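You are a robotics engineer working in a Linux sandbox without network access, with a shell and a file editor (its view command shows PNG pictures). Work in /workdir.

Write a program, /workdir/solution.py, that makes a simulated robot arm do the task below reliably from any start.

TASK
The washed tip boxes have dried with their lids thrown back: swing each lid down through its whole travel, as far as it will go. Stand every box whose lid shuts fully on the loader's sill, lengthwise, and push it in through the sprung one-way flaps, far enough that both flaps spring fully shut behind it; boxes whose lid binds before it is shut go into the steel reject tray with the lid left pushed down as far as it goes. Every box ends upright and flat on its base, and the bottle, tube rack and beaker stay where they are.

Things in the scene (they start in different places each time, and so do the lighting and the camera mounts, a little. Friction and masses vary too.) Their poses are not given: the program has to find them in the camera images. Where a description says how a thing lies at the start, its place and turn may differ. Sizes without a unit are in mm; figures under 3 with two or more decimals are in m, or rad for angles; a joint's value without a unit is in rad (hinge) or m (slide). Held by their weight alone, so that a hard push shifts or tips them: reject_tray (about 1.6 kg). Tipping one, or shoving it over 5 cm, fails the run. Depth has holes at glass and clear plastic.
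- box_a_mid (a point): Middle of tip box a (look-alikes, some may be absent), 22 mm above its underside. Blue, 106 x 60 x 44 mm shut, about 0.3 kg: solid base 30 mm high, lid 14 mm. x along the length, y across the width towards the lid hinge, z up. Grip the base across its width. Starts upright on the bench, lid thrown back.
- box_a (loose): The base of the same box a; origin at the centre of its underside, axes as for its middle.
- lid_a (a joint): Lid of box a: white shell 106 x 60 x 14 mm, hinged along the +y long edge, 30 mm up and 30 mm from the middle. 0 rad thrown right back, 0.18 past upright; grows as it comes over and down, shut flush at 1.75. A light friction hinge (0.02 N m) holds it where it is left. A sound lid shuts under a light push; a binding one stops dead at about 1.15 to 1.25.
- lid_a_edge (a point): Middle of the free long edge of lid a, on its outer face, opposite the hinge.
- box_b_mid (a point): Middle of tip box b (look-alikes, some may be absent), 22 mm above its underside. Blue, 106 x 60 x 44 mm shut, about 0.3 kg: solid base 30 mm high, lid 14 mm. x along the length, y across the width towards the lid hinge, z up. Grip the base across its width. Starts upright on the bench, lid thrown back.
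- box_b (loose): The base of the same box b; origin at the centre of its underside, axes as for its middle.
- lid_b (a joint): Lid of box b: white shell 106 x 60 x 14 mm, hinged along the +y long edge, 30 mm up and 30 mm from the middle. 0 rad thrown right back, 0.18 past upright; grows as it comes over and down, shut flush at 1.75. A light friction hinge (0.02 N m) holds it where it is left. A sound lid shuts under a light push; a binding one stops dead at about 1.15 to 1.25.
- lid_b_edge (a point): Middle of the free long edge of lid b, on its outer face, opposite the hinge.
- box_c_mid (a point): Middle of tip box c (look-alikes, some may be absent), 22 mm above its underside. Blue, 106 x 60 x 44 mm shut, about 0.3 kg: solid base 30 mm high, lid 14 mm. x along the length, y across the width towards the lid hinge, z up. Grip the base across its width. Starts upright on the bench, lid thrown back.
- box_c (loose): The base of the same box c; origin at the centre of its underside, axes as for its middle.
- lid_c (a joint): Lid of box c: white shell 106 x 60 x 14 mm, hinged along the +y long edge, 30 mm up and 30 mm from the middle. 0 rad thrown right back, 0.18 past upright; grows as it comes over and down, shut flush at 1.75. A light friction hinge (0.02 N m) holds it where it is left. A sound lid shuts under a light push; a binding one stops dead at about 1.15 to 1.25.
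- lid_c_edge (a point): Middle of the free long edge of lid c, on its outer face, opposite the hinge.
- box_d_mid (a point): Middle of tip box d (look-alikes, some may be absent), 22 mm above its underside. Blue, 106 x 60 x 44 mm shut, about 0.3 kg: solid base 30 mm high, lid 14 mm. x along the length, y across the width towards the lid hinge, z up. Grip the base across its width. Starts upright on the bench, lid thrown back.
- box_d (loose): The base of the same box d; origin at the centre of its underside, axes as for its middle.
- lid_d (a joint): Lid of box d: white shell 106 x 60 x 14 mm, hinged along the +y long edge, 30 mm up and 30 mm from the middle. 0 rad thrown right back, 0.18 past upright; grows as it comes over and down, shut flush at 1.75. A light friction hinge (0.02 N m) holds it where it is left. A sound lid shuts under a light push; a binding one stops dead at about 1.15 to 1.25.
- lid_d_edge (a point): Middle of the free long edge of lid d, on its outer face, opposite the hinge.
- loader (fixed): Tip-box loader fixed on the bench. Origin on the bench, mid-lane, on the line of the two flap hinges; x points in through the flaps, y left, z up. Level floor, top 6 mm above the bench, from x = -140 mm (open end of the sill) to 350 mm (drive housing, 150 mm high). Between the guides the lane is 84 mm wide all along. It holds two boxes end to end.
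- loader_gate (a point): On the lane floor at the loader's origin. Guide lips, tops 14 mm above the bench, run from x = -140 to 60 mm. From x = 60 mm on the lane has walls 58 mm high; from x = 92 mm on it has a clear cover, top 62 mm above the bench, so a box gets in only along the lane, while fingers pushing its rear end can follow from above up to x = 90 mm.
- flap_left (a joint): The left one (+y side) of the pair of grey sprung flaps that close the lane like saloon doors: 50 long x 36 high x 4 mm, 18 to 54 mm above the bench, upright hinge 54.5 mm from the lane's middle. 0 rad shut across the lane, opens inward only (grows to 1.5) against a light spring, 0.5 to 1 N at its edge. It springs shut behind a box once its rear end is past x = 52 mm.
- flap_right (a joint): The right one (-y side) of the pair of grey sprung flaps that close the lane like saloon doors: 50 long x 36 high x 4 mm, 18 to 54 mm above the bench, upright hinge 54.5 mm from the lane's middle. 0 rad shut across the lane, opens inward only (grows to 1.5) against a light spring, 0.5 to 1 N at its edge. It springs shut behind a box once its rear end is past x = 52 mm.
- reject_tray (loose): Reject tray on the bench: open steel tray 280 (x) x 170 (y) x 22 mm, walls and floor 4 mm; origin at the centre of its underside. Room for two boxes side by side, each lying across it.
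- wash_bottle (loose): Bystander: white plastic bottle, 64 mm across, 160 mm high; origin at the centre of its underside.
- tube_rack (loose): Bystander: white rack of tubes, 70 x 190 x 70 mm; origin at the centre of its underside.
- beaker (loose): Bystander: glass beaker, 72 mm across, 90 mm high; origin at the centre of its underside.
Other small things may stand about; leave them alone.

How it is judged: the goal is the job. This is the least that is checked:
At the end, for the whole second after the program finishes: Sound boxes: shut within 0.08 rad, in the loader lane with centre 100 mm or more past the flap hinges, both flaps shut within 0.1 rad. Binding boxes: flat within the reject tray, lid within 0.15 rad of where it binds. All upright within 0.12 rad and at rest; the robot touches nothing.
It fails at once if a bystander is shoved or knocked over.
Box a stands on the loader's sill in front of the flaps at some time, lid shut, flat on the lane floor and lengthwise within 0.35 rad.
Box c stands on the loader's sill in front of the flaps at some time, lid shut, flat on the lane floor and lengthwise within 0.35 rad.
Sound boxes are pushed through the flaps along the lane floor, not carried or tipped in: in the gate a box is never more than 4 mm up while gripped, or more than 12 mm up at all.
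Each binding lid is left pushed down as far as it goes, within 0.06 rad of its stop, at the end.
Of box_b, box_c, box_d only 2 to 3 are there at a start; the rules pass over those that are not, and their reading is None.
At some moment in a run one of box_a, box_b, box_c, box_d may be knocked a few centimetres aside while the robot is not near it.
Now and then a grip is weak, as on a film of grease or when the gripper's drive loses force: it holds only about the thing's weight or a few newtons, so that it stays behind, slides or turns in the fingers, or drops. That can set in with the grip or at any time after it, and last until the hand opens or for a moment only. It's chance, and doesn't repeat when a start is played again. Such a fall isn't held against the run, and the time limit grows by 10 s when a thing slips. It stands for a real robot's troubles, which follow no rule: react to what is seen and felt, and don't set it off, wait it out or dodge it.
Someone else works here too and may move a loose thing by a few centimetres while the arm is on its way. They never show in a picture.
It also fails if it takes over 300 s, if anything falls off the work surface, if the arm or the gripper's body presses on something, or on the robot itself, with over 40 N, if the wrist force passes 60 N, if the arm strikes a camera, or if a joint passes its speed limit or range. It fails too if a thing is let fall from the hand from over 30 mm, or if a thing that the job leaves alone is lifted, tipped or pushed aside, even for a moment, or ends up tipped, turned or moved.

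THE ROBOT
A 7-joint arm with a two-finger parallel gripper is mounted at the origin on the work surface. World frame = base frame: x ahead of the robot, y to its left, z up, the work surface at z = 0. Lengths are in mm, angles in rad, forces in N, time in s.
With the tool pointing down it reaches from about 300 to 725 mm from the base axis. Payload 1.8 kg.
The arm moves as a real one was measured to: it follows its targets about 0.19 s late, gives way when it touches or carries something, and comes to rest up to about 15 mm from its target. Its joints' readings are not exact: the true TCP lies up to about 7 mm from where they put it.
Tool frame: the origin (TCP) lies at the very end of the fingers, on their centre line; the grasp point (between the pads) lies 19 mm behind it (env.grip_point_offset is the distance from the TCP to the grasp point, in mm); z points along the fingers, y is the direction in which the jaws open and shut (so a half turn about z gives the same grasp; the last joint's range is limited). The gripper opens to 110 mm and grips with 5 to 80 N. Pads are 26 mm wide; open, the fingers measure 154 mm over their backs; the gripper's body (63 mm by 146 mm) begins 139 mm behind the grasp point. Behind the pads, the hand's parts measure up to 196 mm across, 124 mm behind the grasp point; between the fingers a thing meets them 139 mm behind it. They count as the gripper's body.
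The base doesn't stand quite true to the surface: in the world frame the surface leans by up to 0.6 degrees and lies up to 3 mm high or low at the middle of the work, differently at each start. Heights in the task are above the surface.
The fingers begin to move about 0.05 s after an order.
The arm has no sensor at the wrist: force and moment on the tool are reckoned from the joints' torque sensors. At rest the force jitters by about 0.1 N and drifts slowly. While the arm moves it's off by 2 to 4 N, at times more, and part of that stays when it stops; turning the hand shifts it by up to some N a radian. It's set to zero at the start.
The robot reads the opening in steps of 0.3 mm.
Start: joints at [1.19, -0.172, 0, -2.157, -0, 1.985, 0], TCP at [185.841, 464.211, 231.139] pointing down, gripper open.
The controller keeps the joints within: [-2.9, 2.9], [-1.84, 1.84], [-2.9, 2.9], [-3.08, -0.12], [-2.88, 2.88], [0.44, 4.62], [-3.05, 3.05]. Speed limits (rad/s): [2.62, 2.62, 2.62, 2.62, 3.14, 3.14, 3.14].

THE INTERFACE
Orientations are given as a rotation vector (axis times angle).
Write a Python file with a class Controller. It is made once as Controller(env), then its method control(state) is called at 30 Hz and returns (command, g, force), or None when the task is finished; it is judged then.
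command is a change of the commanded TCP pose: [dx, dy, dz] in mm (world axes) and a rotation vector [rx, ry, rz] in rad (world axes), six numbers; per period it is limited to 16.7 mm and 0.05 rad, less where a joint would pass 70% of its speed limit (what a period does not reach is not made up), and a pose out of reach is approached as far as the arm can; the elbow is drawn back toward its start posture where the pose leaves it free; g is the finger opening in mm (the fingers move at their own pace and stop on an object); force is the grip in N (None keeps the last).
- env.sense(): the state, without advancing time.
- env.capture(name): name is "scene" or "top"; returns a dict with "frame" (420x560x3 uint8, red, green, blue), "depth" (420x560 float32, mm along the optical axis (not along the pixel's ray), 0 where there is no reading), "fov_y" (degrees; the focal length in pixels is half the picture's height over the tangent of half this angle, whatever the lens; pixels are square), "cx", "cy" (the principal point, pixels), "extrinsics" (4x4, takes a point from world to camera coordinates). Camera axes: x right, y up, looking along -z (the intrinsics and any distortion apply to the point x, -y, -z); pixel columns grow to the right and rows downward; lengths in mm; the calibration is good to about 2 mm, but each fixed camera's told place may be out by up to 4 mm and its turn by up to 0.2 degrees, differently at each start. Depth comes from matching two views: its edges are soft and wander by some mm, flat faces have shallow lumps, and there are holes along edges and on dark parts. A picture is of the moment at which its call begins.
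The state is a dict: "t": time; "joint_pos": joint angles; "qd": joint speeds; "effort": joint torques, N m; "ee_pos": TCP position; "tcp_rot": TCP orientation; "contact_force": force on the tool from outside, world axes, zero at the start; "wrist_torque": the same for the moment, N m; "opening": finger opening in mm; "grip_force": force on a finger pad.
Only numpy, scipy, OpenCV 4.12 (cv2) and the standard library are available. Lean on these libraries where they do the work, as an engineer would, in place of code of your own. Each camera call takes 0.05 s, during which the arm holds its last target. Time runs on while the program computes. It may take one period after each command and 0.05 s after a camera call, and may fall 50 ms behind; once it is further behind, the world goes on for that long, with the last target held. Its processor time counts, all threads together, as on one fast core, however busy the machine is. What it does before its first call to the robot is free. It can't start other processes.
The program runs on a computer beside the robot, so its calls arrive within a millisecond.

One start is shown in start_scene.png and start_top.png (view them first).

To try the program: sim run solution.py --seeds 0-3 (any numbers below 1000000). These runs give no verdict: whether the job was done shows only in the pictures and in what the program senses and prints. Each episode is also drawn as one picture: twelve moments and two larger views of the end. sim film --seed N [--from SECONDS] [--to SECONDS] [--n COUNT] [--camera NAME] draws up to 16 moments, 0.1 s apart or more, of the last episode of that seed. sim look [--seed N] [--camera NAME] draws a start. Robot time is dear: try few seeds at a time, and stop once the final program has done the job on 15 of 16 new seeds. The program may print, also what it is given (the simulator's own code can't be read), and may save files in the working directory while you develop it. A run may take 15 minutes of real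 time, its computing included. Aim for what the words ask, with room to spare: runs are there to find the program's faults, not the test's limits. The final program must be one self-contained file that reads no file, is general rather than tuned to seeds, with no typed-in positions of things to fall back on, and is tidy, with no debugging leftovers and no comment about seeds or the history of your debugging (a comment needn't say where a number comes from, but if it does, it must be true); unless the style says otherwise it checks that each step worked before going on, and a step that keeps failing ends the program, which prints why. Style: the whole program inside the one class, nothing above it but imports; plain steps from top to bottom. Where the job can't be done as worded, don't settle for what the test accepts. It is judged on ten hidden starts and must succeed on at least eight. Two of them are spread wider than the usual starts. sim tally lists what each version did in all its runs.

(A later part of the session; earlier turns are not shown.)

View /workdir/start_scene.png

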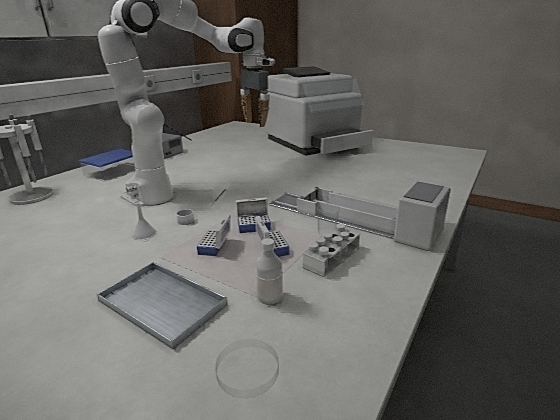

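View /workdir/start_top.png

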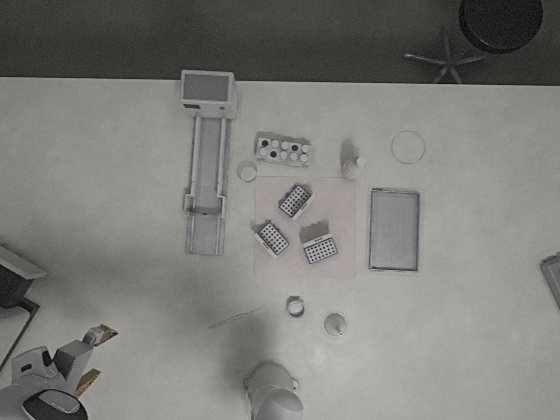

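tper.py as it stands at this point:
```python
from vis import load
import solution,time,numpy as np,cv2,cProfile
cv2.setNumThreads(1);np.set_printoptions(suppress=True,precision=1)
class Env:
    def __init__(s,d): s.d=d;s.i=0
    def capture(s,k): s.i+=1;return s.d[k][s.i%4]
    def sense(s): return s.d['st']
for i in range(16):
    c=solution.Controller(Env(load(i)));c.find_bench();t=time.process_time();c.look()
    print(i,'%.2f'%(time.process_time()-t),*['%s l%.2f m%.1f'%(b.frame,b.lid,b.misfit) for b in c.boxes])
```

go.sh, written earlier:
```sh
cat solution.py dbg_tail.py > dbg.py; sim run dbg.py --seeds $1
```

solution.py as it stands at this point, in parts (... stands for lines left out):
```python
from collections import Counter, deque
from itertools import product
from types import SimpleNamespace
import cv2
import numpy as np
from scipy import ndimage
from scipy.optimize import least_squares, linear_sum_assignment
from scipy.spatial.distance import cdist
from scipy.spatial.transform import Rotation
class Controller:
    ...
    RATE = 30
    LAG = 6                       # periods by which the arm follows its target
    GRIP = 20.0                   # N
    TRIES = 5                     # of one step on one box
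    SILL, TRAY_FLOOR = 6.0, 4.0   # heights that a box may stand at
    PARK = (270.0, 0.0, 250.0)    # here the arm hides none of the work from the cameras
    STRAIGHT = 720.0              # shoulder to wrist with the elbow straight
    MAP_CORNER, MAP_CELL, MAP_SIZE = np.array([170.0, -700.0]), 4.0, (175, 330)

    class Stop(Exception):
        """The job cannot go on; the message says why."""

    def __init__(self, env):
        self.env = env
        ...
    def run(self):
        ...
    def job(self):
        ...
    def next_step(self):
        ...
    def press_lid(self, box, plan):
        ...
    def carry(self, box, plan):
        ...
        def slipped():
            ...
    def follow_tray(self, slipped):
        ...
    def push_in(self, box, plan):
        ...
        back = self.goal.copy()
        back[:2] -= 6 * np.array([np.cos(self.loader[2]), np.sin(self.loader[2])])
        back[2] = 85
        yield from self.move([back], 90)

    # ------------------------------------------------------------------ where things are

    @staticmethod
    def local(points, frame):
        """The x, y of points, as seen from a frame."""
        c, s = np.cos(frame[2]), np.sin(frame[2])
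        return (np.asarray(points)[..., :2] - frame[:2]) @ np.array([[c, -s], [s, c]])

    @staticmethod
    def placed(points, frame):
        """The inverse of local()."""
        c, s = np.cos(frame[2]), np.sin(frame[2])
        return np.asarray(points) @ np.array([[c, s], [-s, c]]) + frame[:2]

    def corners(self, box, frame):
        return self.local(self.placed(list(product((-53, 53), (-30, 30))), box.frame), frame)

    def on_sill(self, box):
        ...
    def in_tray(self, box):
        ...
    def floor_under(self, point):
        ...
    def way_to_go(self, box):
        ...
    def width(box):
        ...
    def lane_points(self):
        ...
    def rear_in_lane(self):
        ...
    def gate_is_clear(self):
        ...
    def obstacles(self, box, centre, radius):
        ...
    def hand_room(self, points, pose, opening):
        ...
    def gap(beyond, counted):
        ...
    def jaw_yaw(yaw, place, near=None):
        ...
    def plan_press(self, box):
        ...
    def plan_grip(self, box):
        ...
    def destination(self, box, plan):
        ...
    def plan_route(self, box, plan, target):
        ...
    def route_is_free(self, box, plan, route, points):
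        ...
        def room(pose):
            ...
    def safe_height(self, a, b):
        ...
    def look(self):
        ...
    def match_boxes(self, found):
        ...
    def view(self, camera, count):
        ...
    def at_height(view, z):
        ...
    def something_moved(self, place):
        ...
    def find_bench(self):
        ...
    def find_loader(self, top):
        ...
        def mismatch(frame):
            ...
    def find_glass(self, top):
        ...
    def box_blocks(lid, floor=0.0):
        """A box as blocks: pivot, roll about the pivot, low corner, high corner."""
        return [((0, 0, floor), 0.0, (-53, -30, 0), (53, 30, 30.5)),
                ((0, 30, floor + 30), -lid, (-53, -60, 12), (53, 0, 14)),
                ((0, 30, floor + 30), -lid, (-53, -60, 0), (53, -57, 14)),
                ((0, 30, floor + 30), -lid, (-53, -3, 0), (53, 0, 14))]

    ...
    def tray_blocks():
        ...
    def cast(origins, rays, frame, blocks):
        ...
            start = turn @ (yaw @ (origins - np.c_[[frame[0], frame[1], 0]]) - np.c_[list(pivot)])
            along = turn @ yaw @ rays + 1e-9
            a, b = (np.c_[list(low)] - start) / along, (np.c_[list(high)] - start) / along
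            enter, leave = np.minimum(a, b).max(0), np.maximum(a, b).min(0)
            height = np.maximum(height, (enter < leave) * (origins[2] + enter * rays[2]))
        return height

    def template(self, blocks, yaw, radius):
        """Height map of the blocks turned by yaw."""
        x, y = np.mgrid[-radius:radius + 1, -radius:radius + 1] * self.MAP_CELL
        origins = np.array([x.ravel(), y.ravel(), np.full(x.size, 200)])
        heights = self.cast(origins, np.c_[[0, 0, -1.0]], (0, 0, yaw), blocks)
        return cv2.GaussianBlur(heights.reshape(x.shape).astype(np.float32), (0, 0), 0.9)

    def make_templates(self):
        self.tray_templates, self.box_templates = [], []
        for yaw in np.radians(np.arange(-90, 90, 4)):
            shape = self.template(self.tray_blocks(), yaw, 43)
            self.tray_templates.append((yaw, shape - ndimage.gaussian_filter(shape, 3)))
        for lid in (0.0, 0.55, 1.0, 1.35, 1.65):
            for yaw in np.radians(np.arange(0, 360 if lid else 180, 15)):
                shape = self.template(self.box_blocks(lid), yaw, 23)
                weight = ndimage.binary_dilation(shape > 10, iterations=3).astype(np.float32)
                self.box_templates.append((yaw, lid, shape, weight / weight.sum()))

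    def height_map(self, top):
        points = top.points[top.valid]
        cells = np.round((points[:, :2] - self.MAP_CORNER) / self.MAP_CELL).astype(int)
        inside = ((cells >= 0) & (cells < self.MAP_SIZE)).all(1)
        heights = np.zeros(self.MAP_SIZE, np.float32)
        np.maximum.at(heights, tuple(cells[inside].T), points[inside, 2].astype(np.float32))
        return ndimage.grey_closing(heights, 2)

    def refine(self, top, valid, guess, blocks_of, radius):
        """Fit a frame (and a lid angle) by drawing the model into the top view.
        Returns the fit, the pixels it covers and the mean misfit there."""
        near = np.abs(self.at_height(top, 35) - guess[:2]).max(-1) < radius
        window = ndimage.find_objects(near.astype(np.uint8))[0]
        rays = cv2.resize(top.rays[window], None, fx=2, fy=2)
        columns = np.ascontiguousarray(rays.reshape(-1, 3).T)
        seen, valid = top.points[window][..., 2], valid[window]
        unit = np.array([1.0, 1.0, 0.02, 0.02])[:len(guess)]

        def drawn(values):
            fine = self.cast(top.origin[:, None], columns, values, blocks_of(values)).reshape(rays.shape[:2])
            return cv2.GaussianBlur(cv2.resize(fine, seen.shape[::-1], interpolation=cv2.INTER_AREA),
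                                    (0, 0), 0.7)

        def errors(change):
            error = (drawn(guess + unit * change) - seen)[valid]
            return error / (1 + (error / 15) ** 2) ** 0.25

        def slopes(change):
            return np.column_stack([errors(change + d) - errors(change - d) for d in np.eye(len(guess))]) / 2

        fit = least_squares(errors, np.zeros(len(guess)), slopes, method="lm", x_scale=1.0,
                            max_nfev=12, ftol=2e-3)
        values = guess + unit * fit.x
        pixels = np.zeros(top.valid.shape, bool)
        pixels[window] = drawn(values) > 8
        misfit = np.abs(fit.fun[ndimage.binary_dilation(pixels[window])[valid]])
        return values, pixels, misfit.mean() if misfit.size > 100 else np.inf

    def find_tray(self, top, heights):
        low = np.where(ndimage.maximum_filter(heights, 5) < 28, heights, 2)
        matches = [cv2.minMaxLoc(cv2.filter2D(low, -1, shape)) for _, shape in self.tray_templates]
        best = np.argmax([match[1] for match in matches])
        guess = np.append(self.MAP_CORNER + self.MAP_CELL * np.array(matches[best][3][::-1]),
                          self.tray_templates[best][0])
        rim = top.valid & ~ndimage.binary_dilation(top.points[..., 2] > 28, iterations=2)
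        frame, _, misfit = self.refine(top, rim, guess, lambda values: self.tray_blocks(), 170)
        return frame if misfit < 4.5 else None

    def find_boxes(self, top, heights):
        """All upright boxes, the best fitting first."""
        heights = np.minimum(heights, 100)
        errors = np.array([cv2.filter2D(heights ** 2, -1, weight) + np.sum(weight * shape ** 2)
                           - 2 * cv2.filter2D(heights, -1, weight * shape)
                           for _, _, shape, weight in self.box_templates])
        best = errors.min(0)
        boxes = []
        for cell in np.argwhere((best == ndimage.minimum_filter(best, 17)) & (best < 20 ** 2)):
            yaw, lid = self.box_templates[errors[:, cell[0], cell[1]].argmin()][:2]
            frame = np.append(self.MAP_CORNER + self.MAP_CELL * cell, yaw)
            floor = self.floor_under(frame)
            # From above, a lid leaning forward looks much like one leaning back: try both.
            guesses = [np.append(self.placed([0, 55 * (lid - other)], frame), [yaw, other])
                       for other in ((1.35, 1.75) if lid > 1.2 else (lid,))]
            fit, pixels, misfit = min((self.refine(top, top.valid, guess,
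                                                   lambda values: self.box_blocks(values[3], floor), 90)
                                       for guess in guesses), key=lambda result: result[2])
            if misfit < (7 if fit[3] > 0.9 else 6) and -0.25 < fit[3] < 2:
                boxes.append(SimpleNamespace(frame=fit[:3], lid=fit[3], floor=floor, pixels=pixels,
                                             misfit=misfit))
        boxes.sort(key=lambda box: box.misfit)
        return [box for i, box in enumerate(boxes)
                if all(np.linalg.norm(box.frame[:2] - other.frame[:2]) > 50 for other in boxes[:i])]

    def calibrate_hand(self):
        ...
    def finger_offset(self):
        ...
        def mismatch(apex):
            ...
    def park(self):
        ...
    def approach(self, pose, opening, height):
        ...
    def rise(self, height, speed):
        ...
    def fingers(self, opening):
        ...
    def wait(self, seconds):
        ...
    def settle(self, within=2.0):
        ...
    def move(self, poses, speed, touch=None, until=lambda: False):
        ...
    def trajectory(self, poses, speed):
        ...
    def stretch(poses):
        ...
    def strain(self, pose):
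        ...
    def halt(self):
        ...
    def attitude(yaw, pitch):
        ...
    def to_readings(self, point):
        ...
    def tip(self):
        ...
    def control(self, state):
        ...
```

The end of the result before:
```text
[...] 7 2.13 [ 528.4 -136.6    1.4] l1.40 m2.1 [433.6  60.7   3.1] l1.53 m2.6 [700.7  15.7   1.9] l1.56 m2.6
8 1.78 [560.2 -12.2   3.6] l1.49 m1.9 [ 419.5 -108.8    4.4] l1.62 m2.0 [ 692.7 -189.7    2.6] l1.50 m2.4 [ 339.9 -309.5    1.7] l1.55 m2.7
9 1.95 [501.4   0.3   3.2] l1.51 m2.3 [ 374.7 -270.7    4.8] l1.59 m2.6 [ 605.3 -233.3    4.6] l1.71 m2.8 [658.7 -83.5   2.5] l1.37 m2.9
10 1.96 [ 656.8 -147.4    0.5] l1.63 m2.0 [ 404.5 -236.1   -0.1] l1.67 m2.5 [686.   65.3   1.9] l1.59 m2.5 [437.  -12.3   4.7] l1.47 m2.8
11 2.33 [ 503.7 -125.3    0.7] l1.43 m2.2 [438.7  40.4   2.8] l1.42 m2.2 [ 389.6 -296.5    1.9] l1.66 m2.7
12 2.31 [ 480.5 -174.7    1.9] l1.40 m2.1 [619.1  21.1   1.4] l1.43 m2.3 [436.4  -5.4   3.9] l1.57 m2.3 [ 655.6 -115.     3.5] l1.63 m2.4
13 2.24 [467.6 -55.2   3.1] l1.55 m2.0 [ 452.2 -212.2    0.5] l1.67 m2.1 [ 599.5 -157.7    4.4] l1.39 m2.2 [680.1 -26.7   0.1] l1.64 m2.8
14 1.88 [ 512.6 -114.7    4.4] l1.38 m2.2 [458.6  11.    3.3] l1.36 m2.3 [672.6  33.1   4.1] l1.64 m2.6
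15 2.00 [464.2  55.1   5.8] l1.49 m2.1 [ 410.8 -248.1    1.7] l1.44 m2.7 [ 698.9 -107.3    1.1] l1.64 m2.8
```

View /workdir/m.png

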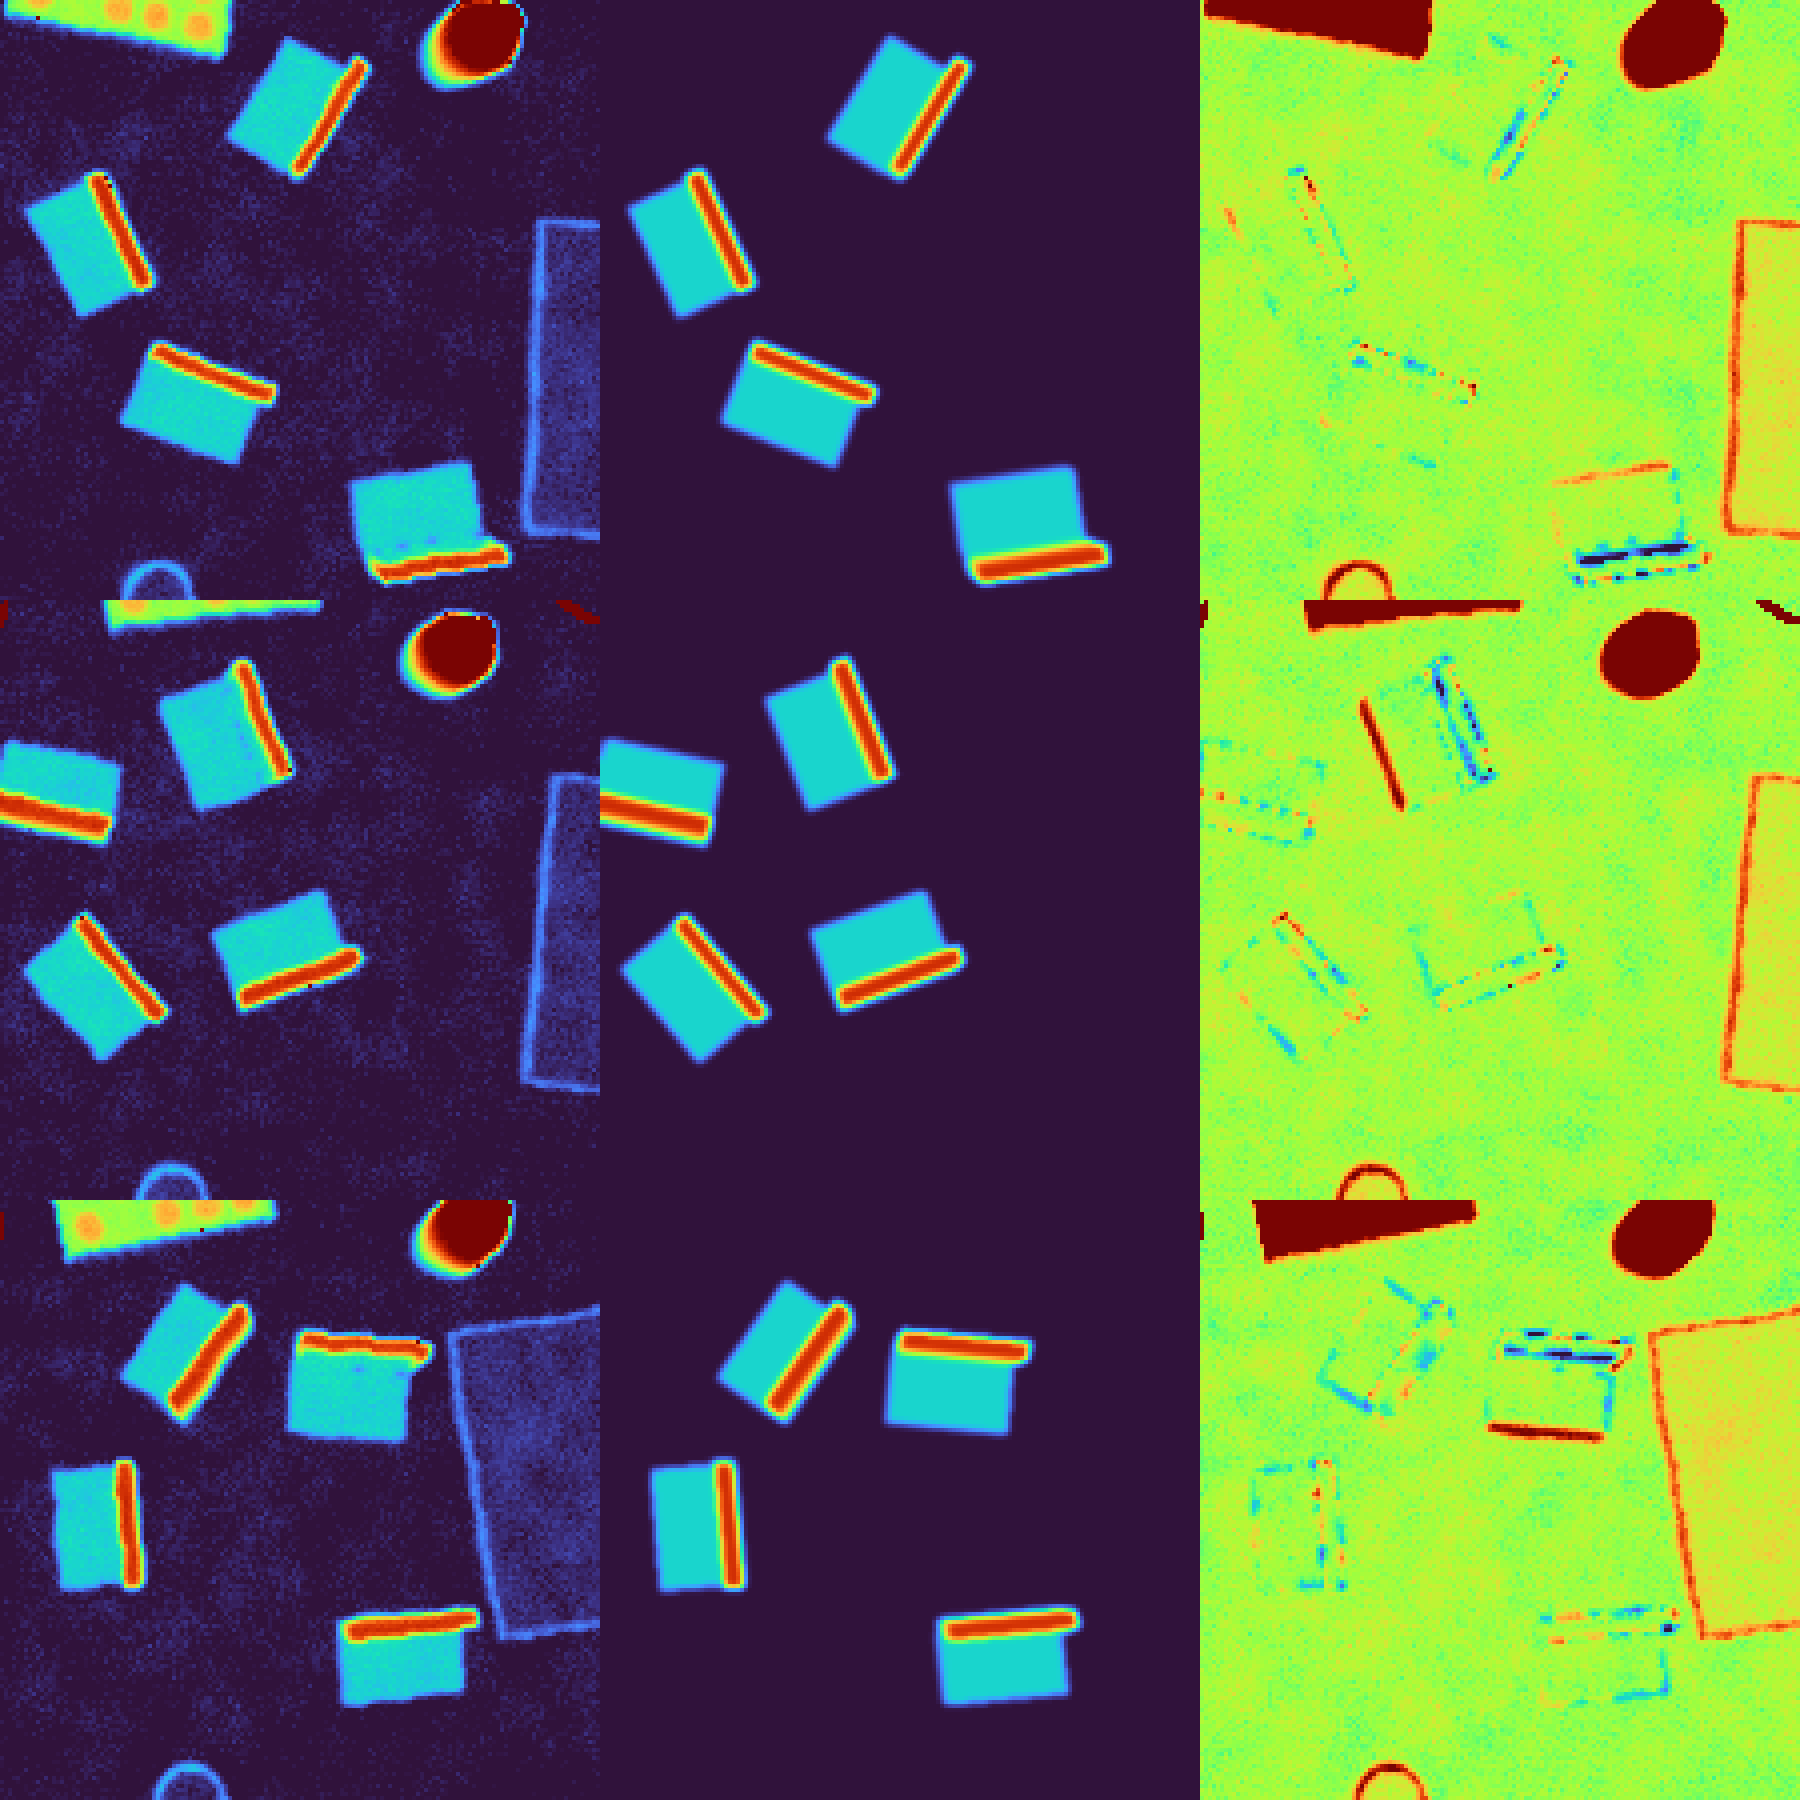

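```bash
cd /workdir; cat > ed.py <<'E'
s=open('solution.py').read()
def rep(a,b):
    global s
    assert s.count(a)>=1,a
    s=s.replace(a,b)
def between(a,b,new):
    global s
    i=s.index(a);j=s.index(b,i);s=s[:i]+new+s[j:]
def save(): open('solution.py','w').write(s)
E
python3 - <<'E'
from ed import *
between('''        return [((0, 0, floor), 0.0''','''

    @staticmethod
    def tray_blocks''','''        shell = (((-53, -60, 12), (53, 0, 14)), ((-53, -60, 0), (53, -57, 14)), ((-53, -3, 0), (53, 0, 14)))
        return [((0, 0, floor), 0.0, (-53, -30, 0), (53, 30, 30.5))] \\
            + [((0, 30, floor + 30), -lid, low, high) for low, high in shell]''')
rep("4.0, (175, 330)","6.0, (120, 220)")
rep("x, y = np.mgrid[-radius:radius + 1, -radius:radius + 1] * self.MAP_CELL","x, y = np.mgrid[-3 * cells - 1:3 * cells + 2, -3 * cells - 1:3 * cells + 2] * self.MAP_CELL / 3")
rep("def template(self, blocks, yaw, radius)","def template(self, blocks, yaw, cells)")
rep('"""Height map of the blocks turned by yaw."""','"""Height map of the blocks turned by yaw, reaching so many cells from its middle."""')
rep("return cv2.GaussianBlur(heights.reshape(x.shape).astype(np.float32), (0, 0), 0.9)","return cv2.blur(heights.reshape(x.shape).astype(np.float32), (5, 5))[1::3, 1::3].copy()")
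rep("yaw, 43)","yaw, 29)");rep("yaw, 23)","yaw, 15)");rep("gaussian_filter(shape, 3)","gaussian_filter(shape, 2)")
rep("shape > 10, iterations=3","shape > 10, iterations=2");rep("minimum_filter(best, 17)","minimum_filter(best, 11)");rep("maximum_filter(heights, 5)","maximum_filter(heights, 3)")
between("        heights = np.zeros(self.MAP_SIZE, np.float32)","\n    def refine",'''        index = np.ravel_multi_index(cells[inside].T, self.MAP_SIZE)
        size = np.prod(self.MAP_SIZE)
        heights = np.bincount(index, points[inside, 2], size) / np.maximum(np.bincount(index, None, size), 1)
        return heights.reshape(self.MAP_SIZE).astype(np.float32)
''')
rep("if misfit < (7 if fit[3] > 0.9 else 6) and","if misfit < 6 and")
save()
E
sed 's/^            if misfit < 6 and/            print("     cand",best[tuple(cell)]**.5,misfit,fit)\n&/' solution.py > s2.py; sed 's/solution/s2/g' tper.py > t3.py; OMP_NUM_THREADS=1 python3 t3.py | cut -c1-150 | head -60;  OMP_NUM_THREADS=1 python3 tper.py
```

```text
     cand 18.592789 12.624600603497582 [ 182.3 -218.5    0.    -1.5]
     cand 12.282691 2.1365752403223186 [ 423.6 -163.7    0.1    1.5]
     cand 9.3082 2.2197537254724975 [505.   36.    3.7   1.5]
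     cand 9.876533 2.380507624367224 [634.6 -75.2   0.5   1.5]
     cand 13.936195 2.7033935510048868 [ 678.  -190.7    1.6    1.6]
     cand 19.568552 9.336698513069116 [767.  -26.7   4.8   0.4]
     cand 19.30774 9.228150361321703 [ 773.1 -104.8    4.8    0.4]
0 1.91 [ 423.6 -163.7    0.1] l1.47 m2.1 [505.   36.    3.7] l1.46 m2.2 [634.6 -75.2   0.5] l1.49 m2.4 [ 678.  -190.7    1.6] l1.58 m2.7
     cand 11.2003355 2.2272148580407514 [ 326.4 -305.     4.5    1.5]
     cand 11.414765 2.2928883607104136 [ 425.  -121.4    2.4    1.7]
     cand 9.096769 2.573078963372589 [ 612.3 -139.6    0.5    1.4]
     cand 7.701239 2.3883549824561507 [ 623.2 -292.7    5.7    1.7]
     cand 18.811333 8.496592082272738 [768.5 -64.2   4.9   0.3]
     cand 18.725798 10.161220792069578 [ 783.7 -137.6    1.7    0.4]
1 1.83 [ 326.4 -305.     4.5] l1.55 m2.2 [ 425.  -121.4    2.4] l1.66 m2.3 [ 623.2 -292.7    5.7] l1.65 m2.4 [ 612.3 -139.6    0.5] l1.36 m2.6
     cand 12.594961 2.646147167579766 [ 383.6 -201.2    3.8    1.7]
     cand 12.2671175 2.154741608562793 [ 567.7 -111.5    0.4    1.7]
     cand 15.161081 2.661516901924198 [ 630.6 -259.9    4.1    1.5]
     cand 17.789679 8.720755085783754 [ 755.1 -139.1    4.5    0.4]
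     cand 18.719923 8.838599571095573 [772.3 -64.3   4.5   0.3]
2 1.58 [ 567.7 -111.5    0.4] l1.70 m2.2 [ 383.6 -201.2    3.8] l1.66 m2.6 [ 630.6 -259.9    4.1] l1.46 m2.7
     cand 17.814854 12.423013775835537 [ 179.3 -221.8    0.    -1.6]
     cand 10.663178 2.2853420314724544 [ 477.2 -241.1    0.7    1.4]
     cand 9.773322 2.3115841493719578 [503.9  -0.4   2.9   1.7]
     cand 13.832388 2.526806474379591 [648.9 -47.5   5.4   1.6]
     cand 19.107471 9.40381190016534 [ 800.7 -203.9    4.8    0.4]
     cand 18.386635 9.90842791398893 [ 799.7 -125.3    1.6    0.4]
3 1.72 [ 477.2 -241.1    0.7] l1.44 m2.3 [503.9  -0.4   2.9] l1.71 m2.3 [648.9 -47.5   5.4] l1.57 m2.5
     cand 17.717789 12.7391804129015 [ 178.4 -218.6    0.    -1.5]
     cand 12.021273 2.0996552574228726 [ 434.9 -224.1    2.6    1.5]
     cand 10.044968 2.2580659466831845 [467.5 -61.9   0.8   1.5]
     cand 11.104374 2.36625350415676 [616.7  58.1   5.    1.6]
     cand 18.266634 8.839568419162521 [803.6 -98.7   4.5   0.4]
     cand 18.04607 9.389004427547137 [827.2 -24.6   1.3   0.4]
4 1.81 [ 434.9 -224.1    2.6] l1.45 m2.1 [467.5 -61.9   0.8] l1.54 m2.3 [616.7  58.1   5. ] l1.58 m2.4
     cand 17.58336 12.646856283933023 [ 178.9 -219.     0.    -1.6]
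     cand 14.355549 2.2480267783116736 [ 441.5 -225.7    2.2    1.7]
     cand 9.06312 2.84862315001486 [458.1  72.3   4.8   1.4]
     cand 11.320785 2.7259171815619756 [570.4 -40.9   5.4   1.4]
     cand 18.75815 9.613843397021737 [774.2 -42.6   1.7   0.4]
     cand 19.241062 8.713379560757913 [ 780.6 -115.5    4.9    0.4]
5 1.83 [ 441.5 -225.7    2.2] l1.73 m2.2 [570.4 -40.9   5.4] l1.40 m2.7 [458.1  72.3   4.8] l1.41 m2.8
     cand 17.028702 12.508628666195294 [ 178.8 -223.9    0.1   -1.5]
     cand 11.272985 2.4720218218302943 [ 408.2 -163.2    4.6    1.7]
     cand 10.617023 2.3023774365625234 [499.2  66.9   4.5   1.4]
     cand 13.134669 1.961260161210265 [585.3 -53.6   2.7   1.5]
     cand 19.19821 10.769860713580957 [ 756.9 -146.1    1.6    0.5]
     cand 18.45267 10.481236744971765 [757.3 -70.4   1.5   0.5]
6 1.81 [585.3 -53.6   2.7] l1.49 m2.0 [499.2  66.9   4.5] l1.43 m2.3 [ 408.2 -163.2    4.6] l1.69 m2.5
     cand 17.171282 12.444108516995572 [ 183.  -224.1    0.1   -1.9]
     cand 9.212538 2.6199573115427905 [433.6  60.7   3.1   1.5]
     cand 11.743266 2.114583653381617 [ 528.3 -136.6    1.4    1.4]
     cand 12.4210005 2.6292042532173996 [700.6  15.8   1.9   1.6]
     cand 18.791796 8.677599689533402 [ 821.6 -121.6    4.7    0.4]
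     cand 18.627935 9.307416589342091 [826.7 -45.8   4.7   0.3]
7 1.88 [ 528.3 -136.6    1.4] l1.40 m2.1 [433.6  60.7   3.1] l1.53 m2.6 [700.6  15.8   1.9] l1.56 m2.6
     cand 14.421761 2.648815186528407 [ 339.7 -309.5    1.7    1.5]
     cand 8.581753 2.000629498566008 [ 419.5 -108.7    4.4    1.6]
     cand 10.769672 1.8893821942205906 [560.3 -12.2   3.6   1.5]
     cand 11.187478 2.390290597914044 [ 692.7 -189.7    2.6    1.5]
0 1.67 [ 423.6 -163.7    0.1] l1.47 m2.1 [505.   36.    3.7] l1.46 m2.2 [634.6 -75.2   0.5] l1.49 m2.4 [ 678.  -190.7    1.6] l1.58 m2.7
1 1.73 [ 326.4 -305.     4.5] l1.55 m2.2 [ 425.  -121.4    2.4] l1.66 m2.3 [ 623.2 -292.7    5.7] l1.65 m2.4 [ 612.3 -139.6    0.5] l1.36 m2.6
2 1.38 [ 567.7 -111.5    0.4] l1.70 m2.2 [ 383.6 -201.2    3.8] l1.66 m2.6 [ 630.6 -259.9    4.1] l1.46 m2.7
3 1.56 [ 477.2 -241.1    0.7] l1.44 m2.3 [503.9  -0.4   2.9] l1.71 m2.3 [648.9 -47.5   5.4] l1.57 m2.5
4 2.00 [ 434.9 -224.1    2.6] l1.45 m2.1 [467.5 -61.9   0.8] l1.54 m2.3 [616.7  58.1   5. ] l1.58 m2.4
5 2.08 [ 441.5 -225.7    2.2] l1.73 m2.2 [570.4 -40.9   5.4] l1.40 m2.7 [458.1  72.3   4.8] l1.41 m2.8
6 1.91 [585.3 -53.6   2.7] l1.49 m2.0 [499.2  66.9   4.5] l1.43 m2.3 [ 408.2 -163.2    4.6] l1.69 m2.5
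7 1.67 [ 528.3 -136.6    1.4] l1.40 m2.1 [433.6  60.7   3.1] l1.53 m2.6 [700.6  15.8   1.9] l1.56 m2.6
8 1.55 [560.3 -12.2   3.6] l1.49 m1.9 [ 419.5 -108.7    4.4] l1.62 m2.0 [ 692.7 -189.7    2.6] l1.50 m2.4 [ 339.7 -309.5    1.7] l1.55 m2.6
9 1.87 [501.4   0.3   3.2] l1.51 m2.3 [ 374.7 -270.8    4.8] l1.59 m2.6 [ 605.3 -233.2    4.6] l1.71 m2.8 [658.4 -83.4   2.5] l1.37 m2.9
10 1.73 [ 656.7 -147.4    0.5] l1.63 m2.0 [ 404.5 -236.2   -0.1] l1.67 m2.5 [686.   65.3   1.9] l1.59 m2.5 [437.  -12.3   4.7] l1.47 m2.8
11 1.81 [ 503.7 -125.3    0.7] l1.43 m2.2 [438.7  40.3   2.8] l1.42 m2.2 [ 390.3 -296.4    1.9] l1.68 m2.7
12 1.91 [ 480.6 -174.7    1.9] l1.40 m2.1 [619.1  21.1   1.4] l1.43 m2.3 [436.4  -5.5   3.9] l1.57 m2.3 [ 655.6 -114.8    3.5] l1.64 m2.4
13 1.66 [467.4 -54.5   3.1] l1.56 m2.0 [ 452.3 -212.3    0.5] l1.67 m2.1 [ 599.5 -157.7    4.4] l1.39 m2.2 [680.4 -26.6   0.1] l1.64 m2.8
14 1.63 [ 512.6 -114.7    4.4] l1.38 m2.2 [458.5  11.2   3.3] l1.36 m2.3 [672.6  33.1   4.1] l1.64 m2.6
15 1.58 [464.2  55.    5.8] l1.49 m2.1 [ 410.3 -248.2    1.7] l1.43 m2.7 [ 699.  -107.3    1.1] l1.64 m2.7
```

```bash
cd /workdir; time sh go.sh 1-4 > r1.txt; cut -c1-230 r1.txt
```

```text
seed 1: ran (218.88 s, 12.52 s of it while the program computed)
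  peaks (forces smoothed over 0.04 s; joint_speed as a share of its limit): {'wrist_N': 10.46, 'joint_speed': 0.5}; upsets: ['box_c knocked at 50.5 s']
  printed:
    0.0 LOOK [ 326.46 -304.94    4.48] l1.55 m2.1 None | [ 424.72 -121.39    2.42] l1.66 m2.4 None | [ 612.12 -139.58    0.53] l1.36 m2.5 None | [ 623.15 -292.82    5.71] l1.64 m2.6 None rear None
    loader [493.45 283.67   0.28] tray [ 526.15 -477.69   -0.03] offsets [-0.4  -5.47  5.1  -3.71  0.5  -2.77  4.53 -3.44]
    11.8 LOOK [ 326.03 -304.36    4.48] l1.56 m2.2 None | [ 424.5  -120.99    2.42] l1.67 m2.3 None | [ 612.19 -139.49    0.53] l1.36 m2.4 None | [ 623.3  -292.45    5.72] l1.63 m2.6 None rear None
      -> press_lid [ 326. -304.] room 50.0   
       halt 20.9 [ 341.33 -307.53   63.08] F [-6.67  0.4   6.03] open 0.6
    25.0 LOOK [ 326.54 -304.06    4.48] l0.59 m2.3 binds | [ 424.72 -121.58    2.42] l1.67 m2.2 None | [ 612.33 -139.75    0.53] l1.36 m2.3 None | [ 623.61 -292.81    5.72] l1.64 m2.6 None rear None
      -> press_lid [ 425. -122.] room 50.0   
       halt 34.0 [ 413.78 -132.55   57.82] F [-5.91 -0.32 11.15] open 0.6
    37.7 LOOK [ 326.94 -304.33    4.48] l0.58 m2.3 binds | [ 427.16 -121.74    2.4 ] l0.50 m2.0 binds | [ 612.21 -139.77    0.53] l1.36 m2.3 None | [ 623.32 -292.73    5.71] l1.64 m2.7 None rear None
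      -> press_lid [ 612. -140.] room 50.0   
       halt 47.2 [ 606.69 -129.45   43.62] F [-10.29   5.59   7.08] open 0.6
    51.7 LOOK [ 326.56 -304.32    4.48] l0.58 m2.4 binds | [ 427.57 -121.7     2.4 ] l0.49 m2.0 binds | [584.63 -98.22   0.53] l0.02 m1.9 shut | [ 622.64 -292.73    5.71] l1.64 m2.7 None rear None
      -> press_lid [ 623. -293.] room 48.3   
       halt 63.1 [ 627.34 -282.36   44.19] F [-1.3   0.93  7.72] open 0.6
    68.3 LOOK [ 326.75 -304.25    4.47] l0.59 m2.5 binds | [ 427.44 -121.64    2.41] l0.50 m2.0 binds | [584.34 -98.63   0.53] l0.03 m2.1 shut | [ 624.28 -292.47    2.57] l-0.01 m2.1 shut rear None
      -> carry [ 327. -304.] room 50.0 [ 0.  3. 12.] 88.0 0.0
       route [[329.7, -305.0, 70.0, -1.8], [396.5, -390.5, 70.0, -1.7], [463.3, -476.1, 70.0, -1.6]]
       grip 64.8 [-0.87  1.19  0.52]
       halt 83.5 [ 463.94 -476.13   16.83] F [-7.37  9.53  3.28] open 64.8
    89.2 LOOK [ 462.57 -475.4     4.7 ] l0.59 m2.7 None | [ 427.28 -121.82    2.41] l0.49 m1.9 binds | [584.36 -98.26   0.53] l0.02 m1.8 shut | [ 624.05 -292.16    2.57] l0.00 m2.0 shut rear None
       placed err box-frame [-0.71  1.63] jaw dir err world [ 1.63 -0.02] at [ 464. -476.]
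      -> press_lid [ 463. -475.] room 50.0   
       halt 97.8 [ 479.79 -478.17   65.21] F [-6.11  1.63  8.64] open 0.6
    102.7 LOOK [ 463.15 -476.11    4.7 ] l0.57 m2.7 binds | [ 427.31 -121.59    2.41] l0.50 m2.1 binds | [584.57 -98.49   0.53] l0.03 m1.8 shut | [ 624.49 -292.46    2.57] l0.00 m2.2 shut rear None
      -> carry [ 427. -122.] room 50.0 [ 0.  3. 12.] 88.0 0.0
       route [[425.3, -123.8, 94.0, -0.7], [507.2, -301.4, 94.0, -1.2], [589.0, -479.1, 94.0, -1.6]]
       grip 63.4 [-1.6   0.85  0.49]
       halt 119.0 [ 589.97 -479.86   17.76] F [-9.51  8.82  4.79] open 63.4
    125.2 LOOK [ 463.01 -476.25    4.7 ] l0.58 m2.7 binds | [ 596.61 -474.69    1.59] l0.53 m2.7 None | [584.64 -98.78   0.52] l0.03 m1.8 shut | [ 624.62 -292.27    2.57] l-0.00 m2.1 shut rear None
       placed err box-frame [ 5.01 -3.76] jaw dir err world [3.76 0.09] at [ 590. -480.]
      -> press_lid [ 597. -475.] room 50.0   
       halt 134.2 [ 583.42 -474.74   66.25] F [-8.42  2.17  8.23] open 0.6
    139.5 LOOK [ 463.56 -476.35    4.7 ] l0.57 m2.7 binds | [ 597.63 -476.91    1.56] l0.51 m2.8 binds | [584.37 -98.66   0.53] l0.02 m2.0 shut | [ 624.6  -292.39    2.56] l0.01 m2.0 shut rear None
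      -> carry [584. -99.] room 50.0 [ 0.  0. 12.] 82.0 0.0
       route [[584.4, -98.7, 70.0, 0.5], [410.5, 171.2, 70.0, 0.4], [424.2, 263.9, 70.0, 0.3]]
       grip 58.9 [-1.55  0.05  0.64]
       halt 155.0 [425.19 264.19  15.94] F [-4.58 -1.65  2.78] open 58.9
    160.0 LOOK [ 463.34 -476.31    4.7 ] l0.57 m2.7 binds | [ 597.86 -476.62    1.58] l0.50 m2.6 binds | [420.53 264.33   0.28] l0.01 m2.4 shut | [ 624.28 -292.28    2.57] l0.01 m2.2 shut rear -125.9
       placed err box-frame [-4.44  1.42] jaw dir err world [-0.39  1.37] at [425. 264.]
      -> push_in [421. 264.]
    177.0 LOOK [ 463.07 -475.47    4.7 ] l0.57 m2.8 binds | [ 597.82 -476.47    1.58] l0.51 m2.7 binds | [ 624.09 -292.28    2.57] l0.01 m2.1 shut rear 75.0
      -> carry [ 624. -292.] room 50.0 [ 0.  0. 12.] 82.0 0.0
       route [[624.1, -292.3, 70.0, -0.6], [417.1, 135.7, 70.0, -0.1], [424.2, 263.9, 70.0, 0.3]]
       grip 58.9 [-0.86  0.9   0.72]
       halt 194.8 [424.87 263.83  14.9 ] F [-5.93 -1.27  2.9 ] open 58.9
    199.7 LOOK [ 463.43 -475.85    4.7 ] l0.56 m2.7 binds | [ 597.36 -476.16    1.56] l0.52 m3.0 binds | [423.35 265.02   0.27] l0.02 m2.4 shut rear -122.2
       placed err box-frame [-1.15  1.55] jaw dir err world [-0.41  1.5 ] at [425. 264.]
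      -> push_in [423. 265.]
    216.7 LOOK [ 463.26 -476.01    4.69] l0.57 m2.7 binds | [ 597.8  -476.62    1.56] l0.48 m2.5 binds rear 75.7
    Done: the sound boxes are in the loader, the binding ones in the tray.
seed 2: ran (169.88 s, 9.48 s of it while the program computed)
  peaks (forces smoothed over 0.04 s; joint_speed as a share of its limit): {'wrist_N': 8.95, 'joint_speed': 0.52}; upsets: ['box_a was moved 19 mm at 19.8 s', 'box_d knocked at 74.0 s']
  printed:
    0.0 LOOK [ 567.21 -111.35    0.41] l1.68 m2.3 None | [ 630.96 -259.9     4.12] l1.46 m2.6 None | [ 383.86 -201.2     3.83] l1.65 m2.7 None rear None
    loader [456.54 312.71  -0.06] tray [ 533.15 -458.19   -0.13] offsets [-0.4   4.44 -0.52 -2.66  0.5   5.34  0.23 -0.35]
    12.1 LOOK [ 567.32 -111.38    0.41] l1.69 m2.1 None | [ 630.58 -260.2     4.13] l1.47 m2.4 None | [ 384.3  -201.96    3.83] l1.64 m2.6 None rear None
      -> press_lid [ 567. -111.] room 50.0   
       halt 21.5 [ 564.55 -101.72   40.15] F [-5.22  0.91  7.13] open 0.6
    25.8 LOOK [ 567.77 -111.58    0.42] l-0.01 m1.8 shut | [ 646.95 -268.06    4.12] l1.47 m2.9 None | [ 384.09 -201.26    3.82] l1.65 m2.7 None rear None
      -> press_lid [ 384. -201.] room 50.0   
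       halt 34.9 [ 396.01 -214.5    60.11] F [-4.37 -1.71  7.67] open 0.6
    38.8 LOOK [ 567.9  -112.13    0.41] l-0.02 m1.9 shut | [ 647.2  -268.33    4.11] l1.46 m2.7 None | [ 383.15 -200.79    3.86] l0.61 m2.3 binds rear None
      -> press_lid [ 647. -268.] room 14.2   
       halt 49.8 [ 677.62 -245.43   41.21] F [-5.56 -0.01  8.32] open 0.6
    54.8 LOOK [ 567.77 -112.06    0.41] l0.00 m1.8 shut | [ 647.08 -267.88    0.99] l-0.01 m1.8 shut | [ 383.51 -200.47    3.85] l0.62 m2.6 binds rear None
      -> carry [ 384. -200.] room 50.0 [ 0.  3. 12.] 88.0 0.0
       route [[385.5, -202.7, 70.0, 0.7], [428.2, -326.4, 70.0, 1.1], [470.9, -450.0, 70.0, 1.4]]
       grip 64.5 [-1.8   1.01  0.43]
       halt 70.0 [ 471.33 -449.96   15.71] F [-1.66  0.75  5.27] open 64.5
    75.6 LOOK [ 567.94 -111.97    0.42] l-0.00 m1.8 shut | [ 646.88 -267.83    0.99] l0.01 m1.7 shut | [ 448.53 -422.7     4.58] l0.59 m3.0 None rear None
       placed err box-frame [-24.02 -23.19] jaw dir err world [-22.99   3.05] at [ 471. -450.]
      -> press_lid [ 449. -423.] room 50.0   
       halt 84.2 [ 462.61 -424.48   64.49] F [-2.14 -0.71  6.65] open 0.6
    88.8 LOOK [ 567.38 -112.09    0.43] l-0.01 m1.8 shut | [ 647.02 -267.93    1.  ] l0.01 m1.8 shut | [ 448.7  -422.47    4.58] l0.60 m2.7 binds rear None
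      -> carry [ 567. -112.] room 50.0 [ 0.  0. 12.] 82.0 0.0
       route [[567.4, -112.1, 70.0, 0.4], [274.0, 168.8, 70.0, 0.2], [384.7, 317.3, 70.0, -0.1]]
       grip 58.9 [-1.58  0.63  0.64]
       halt 105.2 [385.38 317.4   19.21] F [-3.95 -2.43  3.61] open 58.9
    110.3 LOOK [383.63 314.81  -0.06] l0.03 m2.7 shut | [ 646.77 -268.21    0.99] l-0.00 m1.6 shut | [ 448.59 -422.53    4.59] l0.59 m2.8 binds rear -123.3
       placed err box-frame [-1.58 -2.69] jaw dir err world [-0.17 -2.68] at [385. 317.]
      -> push_in [384. 315.]
    127.3 LOOK [ 646.72 -268.09    1.  ] l0.00 m1.7 shut | [ 448.66 -422.71    4.58] l0.59 m2.9 binds rear 74.3
      -> carry [ 647. -268.] room 7.7 [30.  0. 12.] 82.0 0.0
       route [[662.9, -242.8, 70.0, 1.0], [318.1, 138.7, 70.0, -0.1], [414.6, 315.4, 70.0, -0.1]]
       grip 58.9 [-1.57  0.53  0.55]
       halt 145.6 [415.48 316.22  21.53] F [-2.78 -2.78  2.92] open 58.7
    150.6 LOOK [378.2  316.48  -0.07] l0.03 m2.6 shut | [ 448.47 -422.49    4.58] l0.60 m2.8 binds rear -129.0
       placed err box-frame [-7.21 -2.32] jaw dir err world [-0.16 -2.32] at [415. 316.]
      -> push_in [378. 316.]
    167.8 LOOK [ 448.33 -422.46    4.58] l0.60 m2.7 binds rear 75.0
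    Done: the sound boxes are in the loader, the binding ones in the tray.
seed 3: ran (168.4 s, 11.33 s of it while the program computed)
  peaks (forces smoothed over 0.04 s; joint_speed as a share of its limit): {'wrist_N': 8.34, 'joint_speed': 0.55}; upsets: ['box_a was moved 25 mm at 7.3 s', 'box_d knocked at 37.1 s']
  printed:
    0.0 LOOK [ 477.35 -240.91    0.72] l1.43 m2.3 None | [504.27  -0.61   2.94] l1.70 m2.5 None | [648.92 -47.38   5.38] l1.57 m2.5 None rear None
    loader [579.88 352.89   0.13] tray [ 492.4  -486.42   -0.1 ] offsets [-0.4  -0.47 -3.35 -2.68  0.5   1.67 -2.68 -2.98]
    12.2 LOOK [ 463.95 -219.17    0.72] l1.43 m2.3 None | [504.08  -0.9    2.95] l1.70 m2.4 None | [649.51 -47.41   5.37] l1.57 m2.4 None rear None
      -> press_lid [ 464. -219.] room 50.0   
       halt 21.6 [ 456.85 -210.95   43.78] F [-2.86 -2.71  7.41] open 0.6
    25.7 LOOK [ 464.68 -220.55    0.72] l0.01 m1.7 shut | [504.28   0.02   2.94] l1.72 m2.3 None | [649.79 -47.48   5.37] l1.57 m2.5 None rear None
      -> press_lid [504.   0.] room 50.0   
       halt 35.5 [498.55 -15.09  58.55] F [-4.28 -1.25  9.61] open 0.6
    39.2 LOOK [ 464.69 -220.64    0.72] l0.01 m1.8 shut | [506.07   1.15   2.95] l0.52 m2.4 binds | [635.42   1.09   5.29] l1.55 m2.3 None rear None
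      -> press_lid [635.   1.] room 50.0   
       halt 48.4 [647.38  10.73  57.23] F [ 0.06 -0.    6.28] open 0.6
    52.9 LOOK [ 464.52 -220.71    0.73] l0.01 m1.7 shut | [506.37   0.9    2.94] l0.53 m2.7 binds | [625.72  -3.5    5.34] l0.59 m2.2 binds rear None
      -> carry [506.   1.] room 48.8 [ 0.  3. 12.] 88.0 0.0
       route [[505.8, -2.0, 70.0, -0.2], [307.1, -213.6, 70.0, -0.9], [423.8, -479.3, 70.0, -1.7]]
       grip 63.7 [-1.57  0.28  0.54]
       halt 69.5 [ 424.6  -480.39   15.1 ] F [-2.7  -2.3   2.87] open 63.7
    75.1 LOOK [ 464.65 -220.86    0.72] l0.01 m1.9 shut | [ 427.57 -478.19    1.48] l0.53 m2.9 None | [625.63  -3.84   5.34] l0.59 m2.5 binds rear None
       placed err box-frame [2.45 0.23] jaw dir err world [-0.23  0.02] at [ 425. -480.]
      -> press_lid [ 428. -478.] room 50.0   
       halt 84.5 [ 413.19 -474.35   62.63] F [-1.54 -0.16  8.36] open 0.6
    89.2 LOOK [ 464.56 -220.53    0.73] l0.01 m1.8 shut | [ 428.6  -479.97    1.48] l0.53 m3.1 binds | [625.35  -3.51   5.34] l0.60 m2.4 binds rear None
      -> carry [625.  -4.] room 50.0 [ 0.  3. 12.] 88.0 0.0
       route [[627.8, -1.7, 70.0, -0.9], [594.4, -247.6, 70.0, -1.3], [561.0, -493.5, 70.0, -1.7]]
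       grip 64.5 [-1.57 -0.1   0.44]
       halt 106.0 [ 560.76 -493.23   14.94] F [-2.72 -1.99  2.72] open 64.5
    112.2 LOOK [ 464.65 -220.67    0.72] l0.01 m1.6 shut | [ 428.61 -479.6     1.48] l0.54 m3.1 binds | [ 557.34 -492.11    4.62] l0.59 m2.9 None rear None
       placed err box-frame [-0.79 -0.5 ] jaw dir err world [-0.5   0.05] at [ 561. -493.]
      -> press_lid [ 557. -492.] room 50.0   
       halt 121.4 [ 574.62 -495.64   65.53] F [-0.84 -0.27  5.7 ] open 0.6
    126.8 LOOK [ 464.3  -220.71    0.73] l0.00 m1.7 shut | [ 428.42 -479.36    1.49] l0.53 m2.9 binds | [ 557.31 -492.02    4.61] l0.59 m2.9 binds rear None
      -> carry [ 464. -221.] room 50.0 [ 0.  0. 12.] 82.0 0.0
       route [[464.3, -220.7, 70.0, 0.7], [449.8, 234.4, 70.0, 0.4], [508.5, 343.3, 70.0, 0.1]]
       grip 58.9 [-2.13 -0.12  0.54]
       halt 143.2 [510.24 344.64  18.72] F [-2.02 -3.95  3.48] open 58.9
    148.5 LOOK [502.75 344.68   0.1 ] l0.04 m2.9 shut | [ 428.71 -479.37    1.48] l0.53 m2.9 binds | [ 557.68 -492.29    4.61] l0.58 m3.2 binds rear -128.4
       placed err box-frame [-7.44  0.77] jaw dir err world [-0.07  0.76] at [510. 345.]
      -> push_in [503. 345.]
    165.9 LOOK [ 428.6  -479.46    1.48] l0.54 m3.0 binds | [ 557.3  -492.06    4.61] l0.59 m3.0 binds rear 74.4
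    Done: the sound boxes are in the loader, the binding ones in the tray.
seed 4: ran (164.07 s, 10.88 s of it while the program computed)
  peaks (forces smoothed over 0.04 s; joint_speed as a share of its limit): {'wrist_N': 9.24, 'joint_speed': 0.52}
  printed:
    0.0 LOOK [ 434.49 -223.94    2.65] l1.45 m1.9 None | [467.73 -61.76   0.81] l1.55 m2.0 None | [616.14  58.24   4.99] l1.60 m2.5 None rear None
    loader [519.72 259.04  -0.07] tray [ 435.29 -496.38   -0.1 ] offsets [-0.4  -4.73  0.09 -0.34  0.5  -0.74 -0.88 -5.75]
    12.4 LOOK [ 434.79 -224.69    2.64] l1.45 m2.2 None | [467.76 -61.65   0.82] l1.55 m2.1 None | [615.77  58.35   4.99] l1.60 m2.5 None rear None
      -> press_lid [ 435. -225.] room 50.0   
       halt 21.5 [ 423.64 -235.3    66.27] F [-1.82  0.81  8.06] open 0.6
    25.4 LOOK [ 435.43 -222.39    2.65] l0.61 m2.2 binds | [467.19 -61.1    0.81] l1.54 m2.2 None | [615.92  58.48   4.98] l1.60 m2.4 None rear None
      -> press_lid [467. -61.] room 50.0   
       halt 34.7 [459.39 -53.16  44.31] F [-0.13  6.68  9.11] open 0.6
    38.6 LOOK [ 435.71 -222.1     2.66] l0.62 m2.4 binds | [467.82 -60.77   0.8 ] l0.00 m2.0 shut | [615.97  58.46   4.98] l1.60 m2.3 None rear None
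      -> press_lid [616.  58.] room 23.2   
       halt 48.0 [627.38  60.97  44.06] F [-1.22  3.91  6.9 ] open 0.6
    52.5 LOOK [ 435.4  -222.62    2.65] l0.60 m2.2 binds | [467.75 -60.99   0.8 ] l0.01 m1.8 shut | [616.16  58.32   1.85] l0.01 m1.7 shut rear None
      -> carry [616.  58.] room 21.9 [ 0.  0. 12.] 82.0 0.0
       route [[616.2, 58.3, 70.0, -1.3], [404.1, 159.8, 70.0, -0.7], [447.9, 264.3, 70.0, -0.1]]
       grip 58.9 [-1.77 -0.29  0.48]
       halt 68.2 [448.7  264.75  14.52] F [-0.68  3.9   4.21] open 58.9
    73.2 LOOK [ 435.64 -222.56    2.64] l0.61 m2.2 binds | [468.31 -60.58   0.8 ] l0.02 m2.1 shut | [445.42 263.38  -0.09] l0.02 m2.7 shut rear -124.4
       placed err box-frame [-3.15 -1.65] jaw dir err world [-0.14 -1.65] at [449. 265.]
      -> push_in [445. 263.]
    90.2 LOOK [ 435.56 -222.88    2.65] l0.60 m2.3 binds | [468.29 -60.86   0.8 ] l0.00 m1.7 shut rear 73.6
      -> carry [ 436. -223.] room 50.0 [ 0.  3. 12.] 88.0 0.0
       route [[434.2, -225.5, 70.0, -0.5], [400.5, -357.6, 70.0, -1.1], [366.9, -489.6, 70.0, -1.7]]
       grip 64.5 [-1.94 -0.02  0.48]
       halt 105.0 [ 367.27 -490.4    15.85] F [5.64 6.69 1.77] open 64.5
    110.7 LOOK [ 370.57 -485.73    1.48] l0.58 m2.5 None | [468.18 -61.22   0.8 ] l0.01 m2.0 shut rear 73.0
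       placed err box-frame [4.96 0.16] jaw dir err world [-0.16  0.02] at [ 367. -490.]
      -> press_lid [ 371. -486.] room 50.0   
       halt 120.1 [ 355.79 -481.21   68.23] F [-0.74  7.62  9.31] open 0.6
    124.8 LOOK [ 371.77 -486.15    1.47] l0.59 m2.6 binds | [467.61 -60.76   0.8 ] l0.00 m2.1 shut rear 73.1
      -> carry [468. -61.] room 50.0 [ 0.  0. 12.] 82.0 0.0
       route [[467.6, -60.8, 70.0, 0.8], [401.9, 196.2, 70.0, 0.4], [447.9, 264.3, 70.0, -0.1]]
       grip 58.9 [-1.48  0.83  0.73]
       halt 139.6 [449.14 265.45  13.78] F [-1.28  4.18  5.33] open 58.9
    144.5 LOOK [ 371.21 -486.16    1.48] l0.58 m2.6 binds | [444.57 264.24  -0.05] l0.02 m3.1 shut rear -125.2
       placed err box-frame [-4.5  -1.45] jaw dir err world [-0.08 -1.45] at [449. 265.]
      -> push_in [445. 264.]
    161.7 LOOK [ 371.68 -486.28    1.48] l0.60 m2.4 binds rear 73.3
    Done: the sound boxes are in the loader, the binding ones in the tray.
seed 1 drawn, picture: /workdir/pics/film_29_1.png
seed 2 drawn, picture: /workdir/pics/film_29_2.png
seed 3 drawn, picture: /workdir/pics/film_29_3.png
seed 4 drawn, picture: /workdir/pics/film_29_4.png
4 run

real	3m34.221s
user	0m0.038s
sys	0m0.005s
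```

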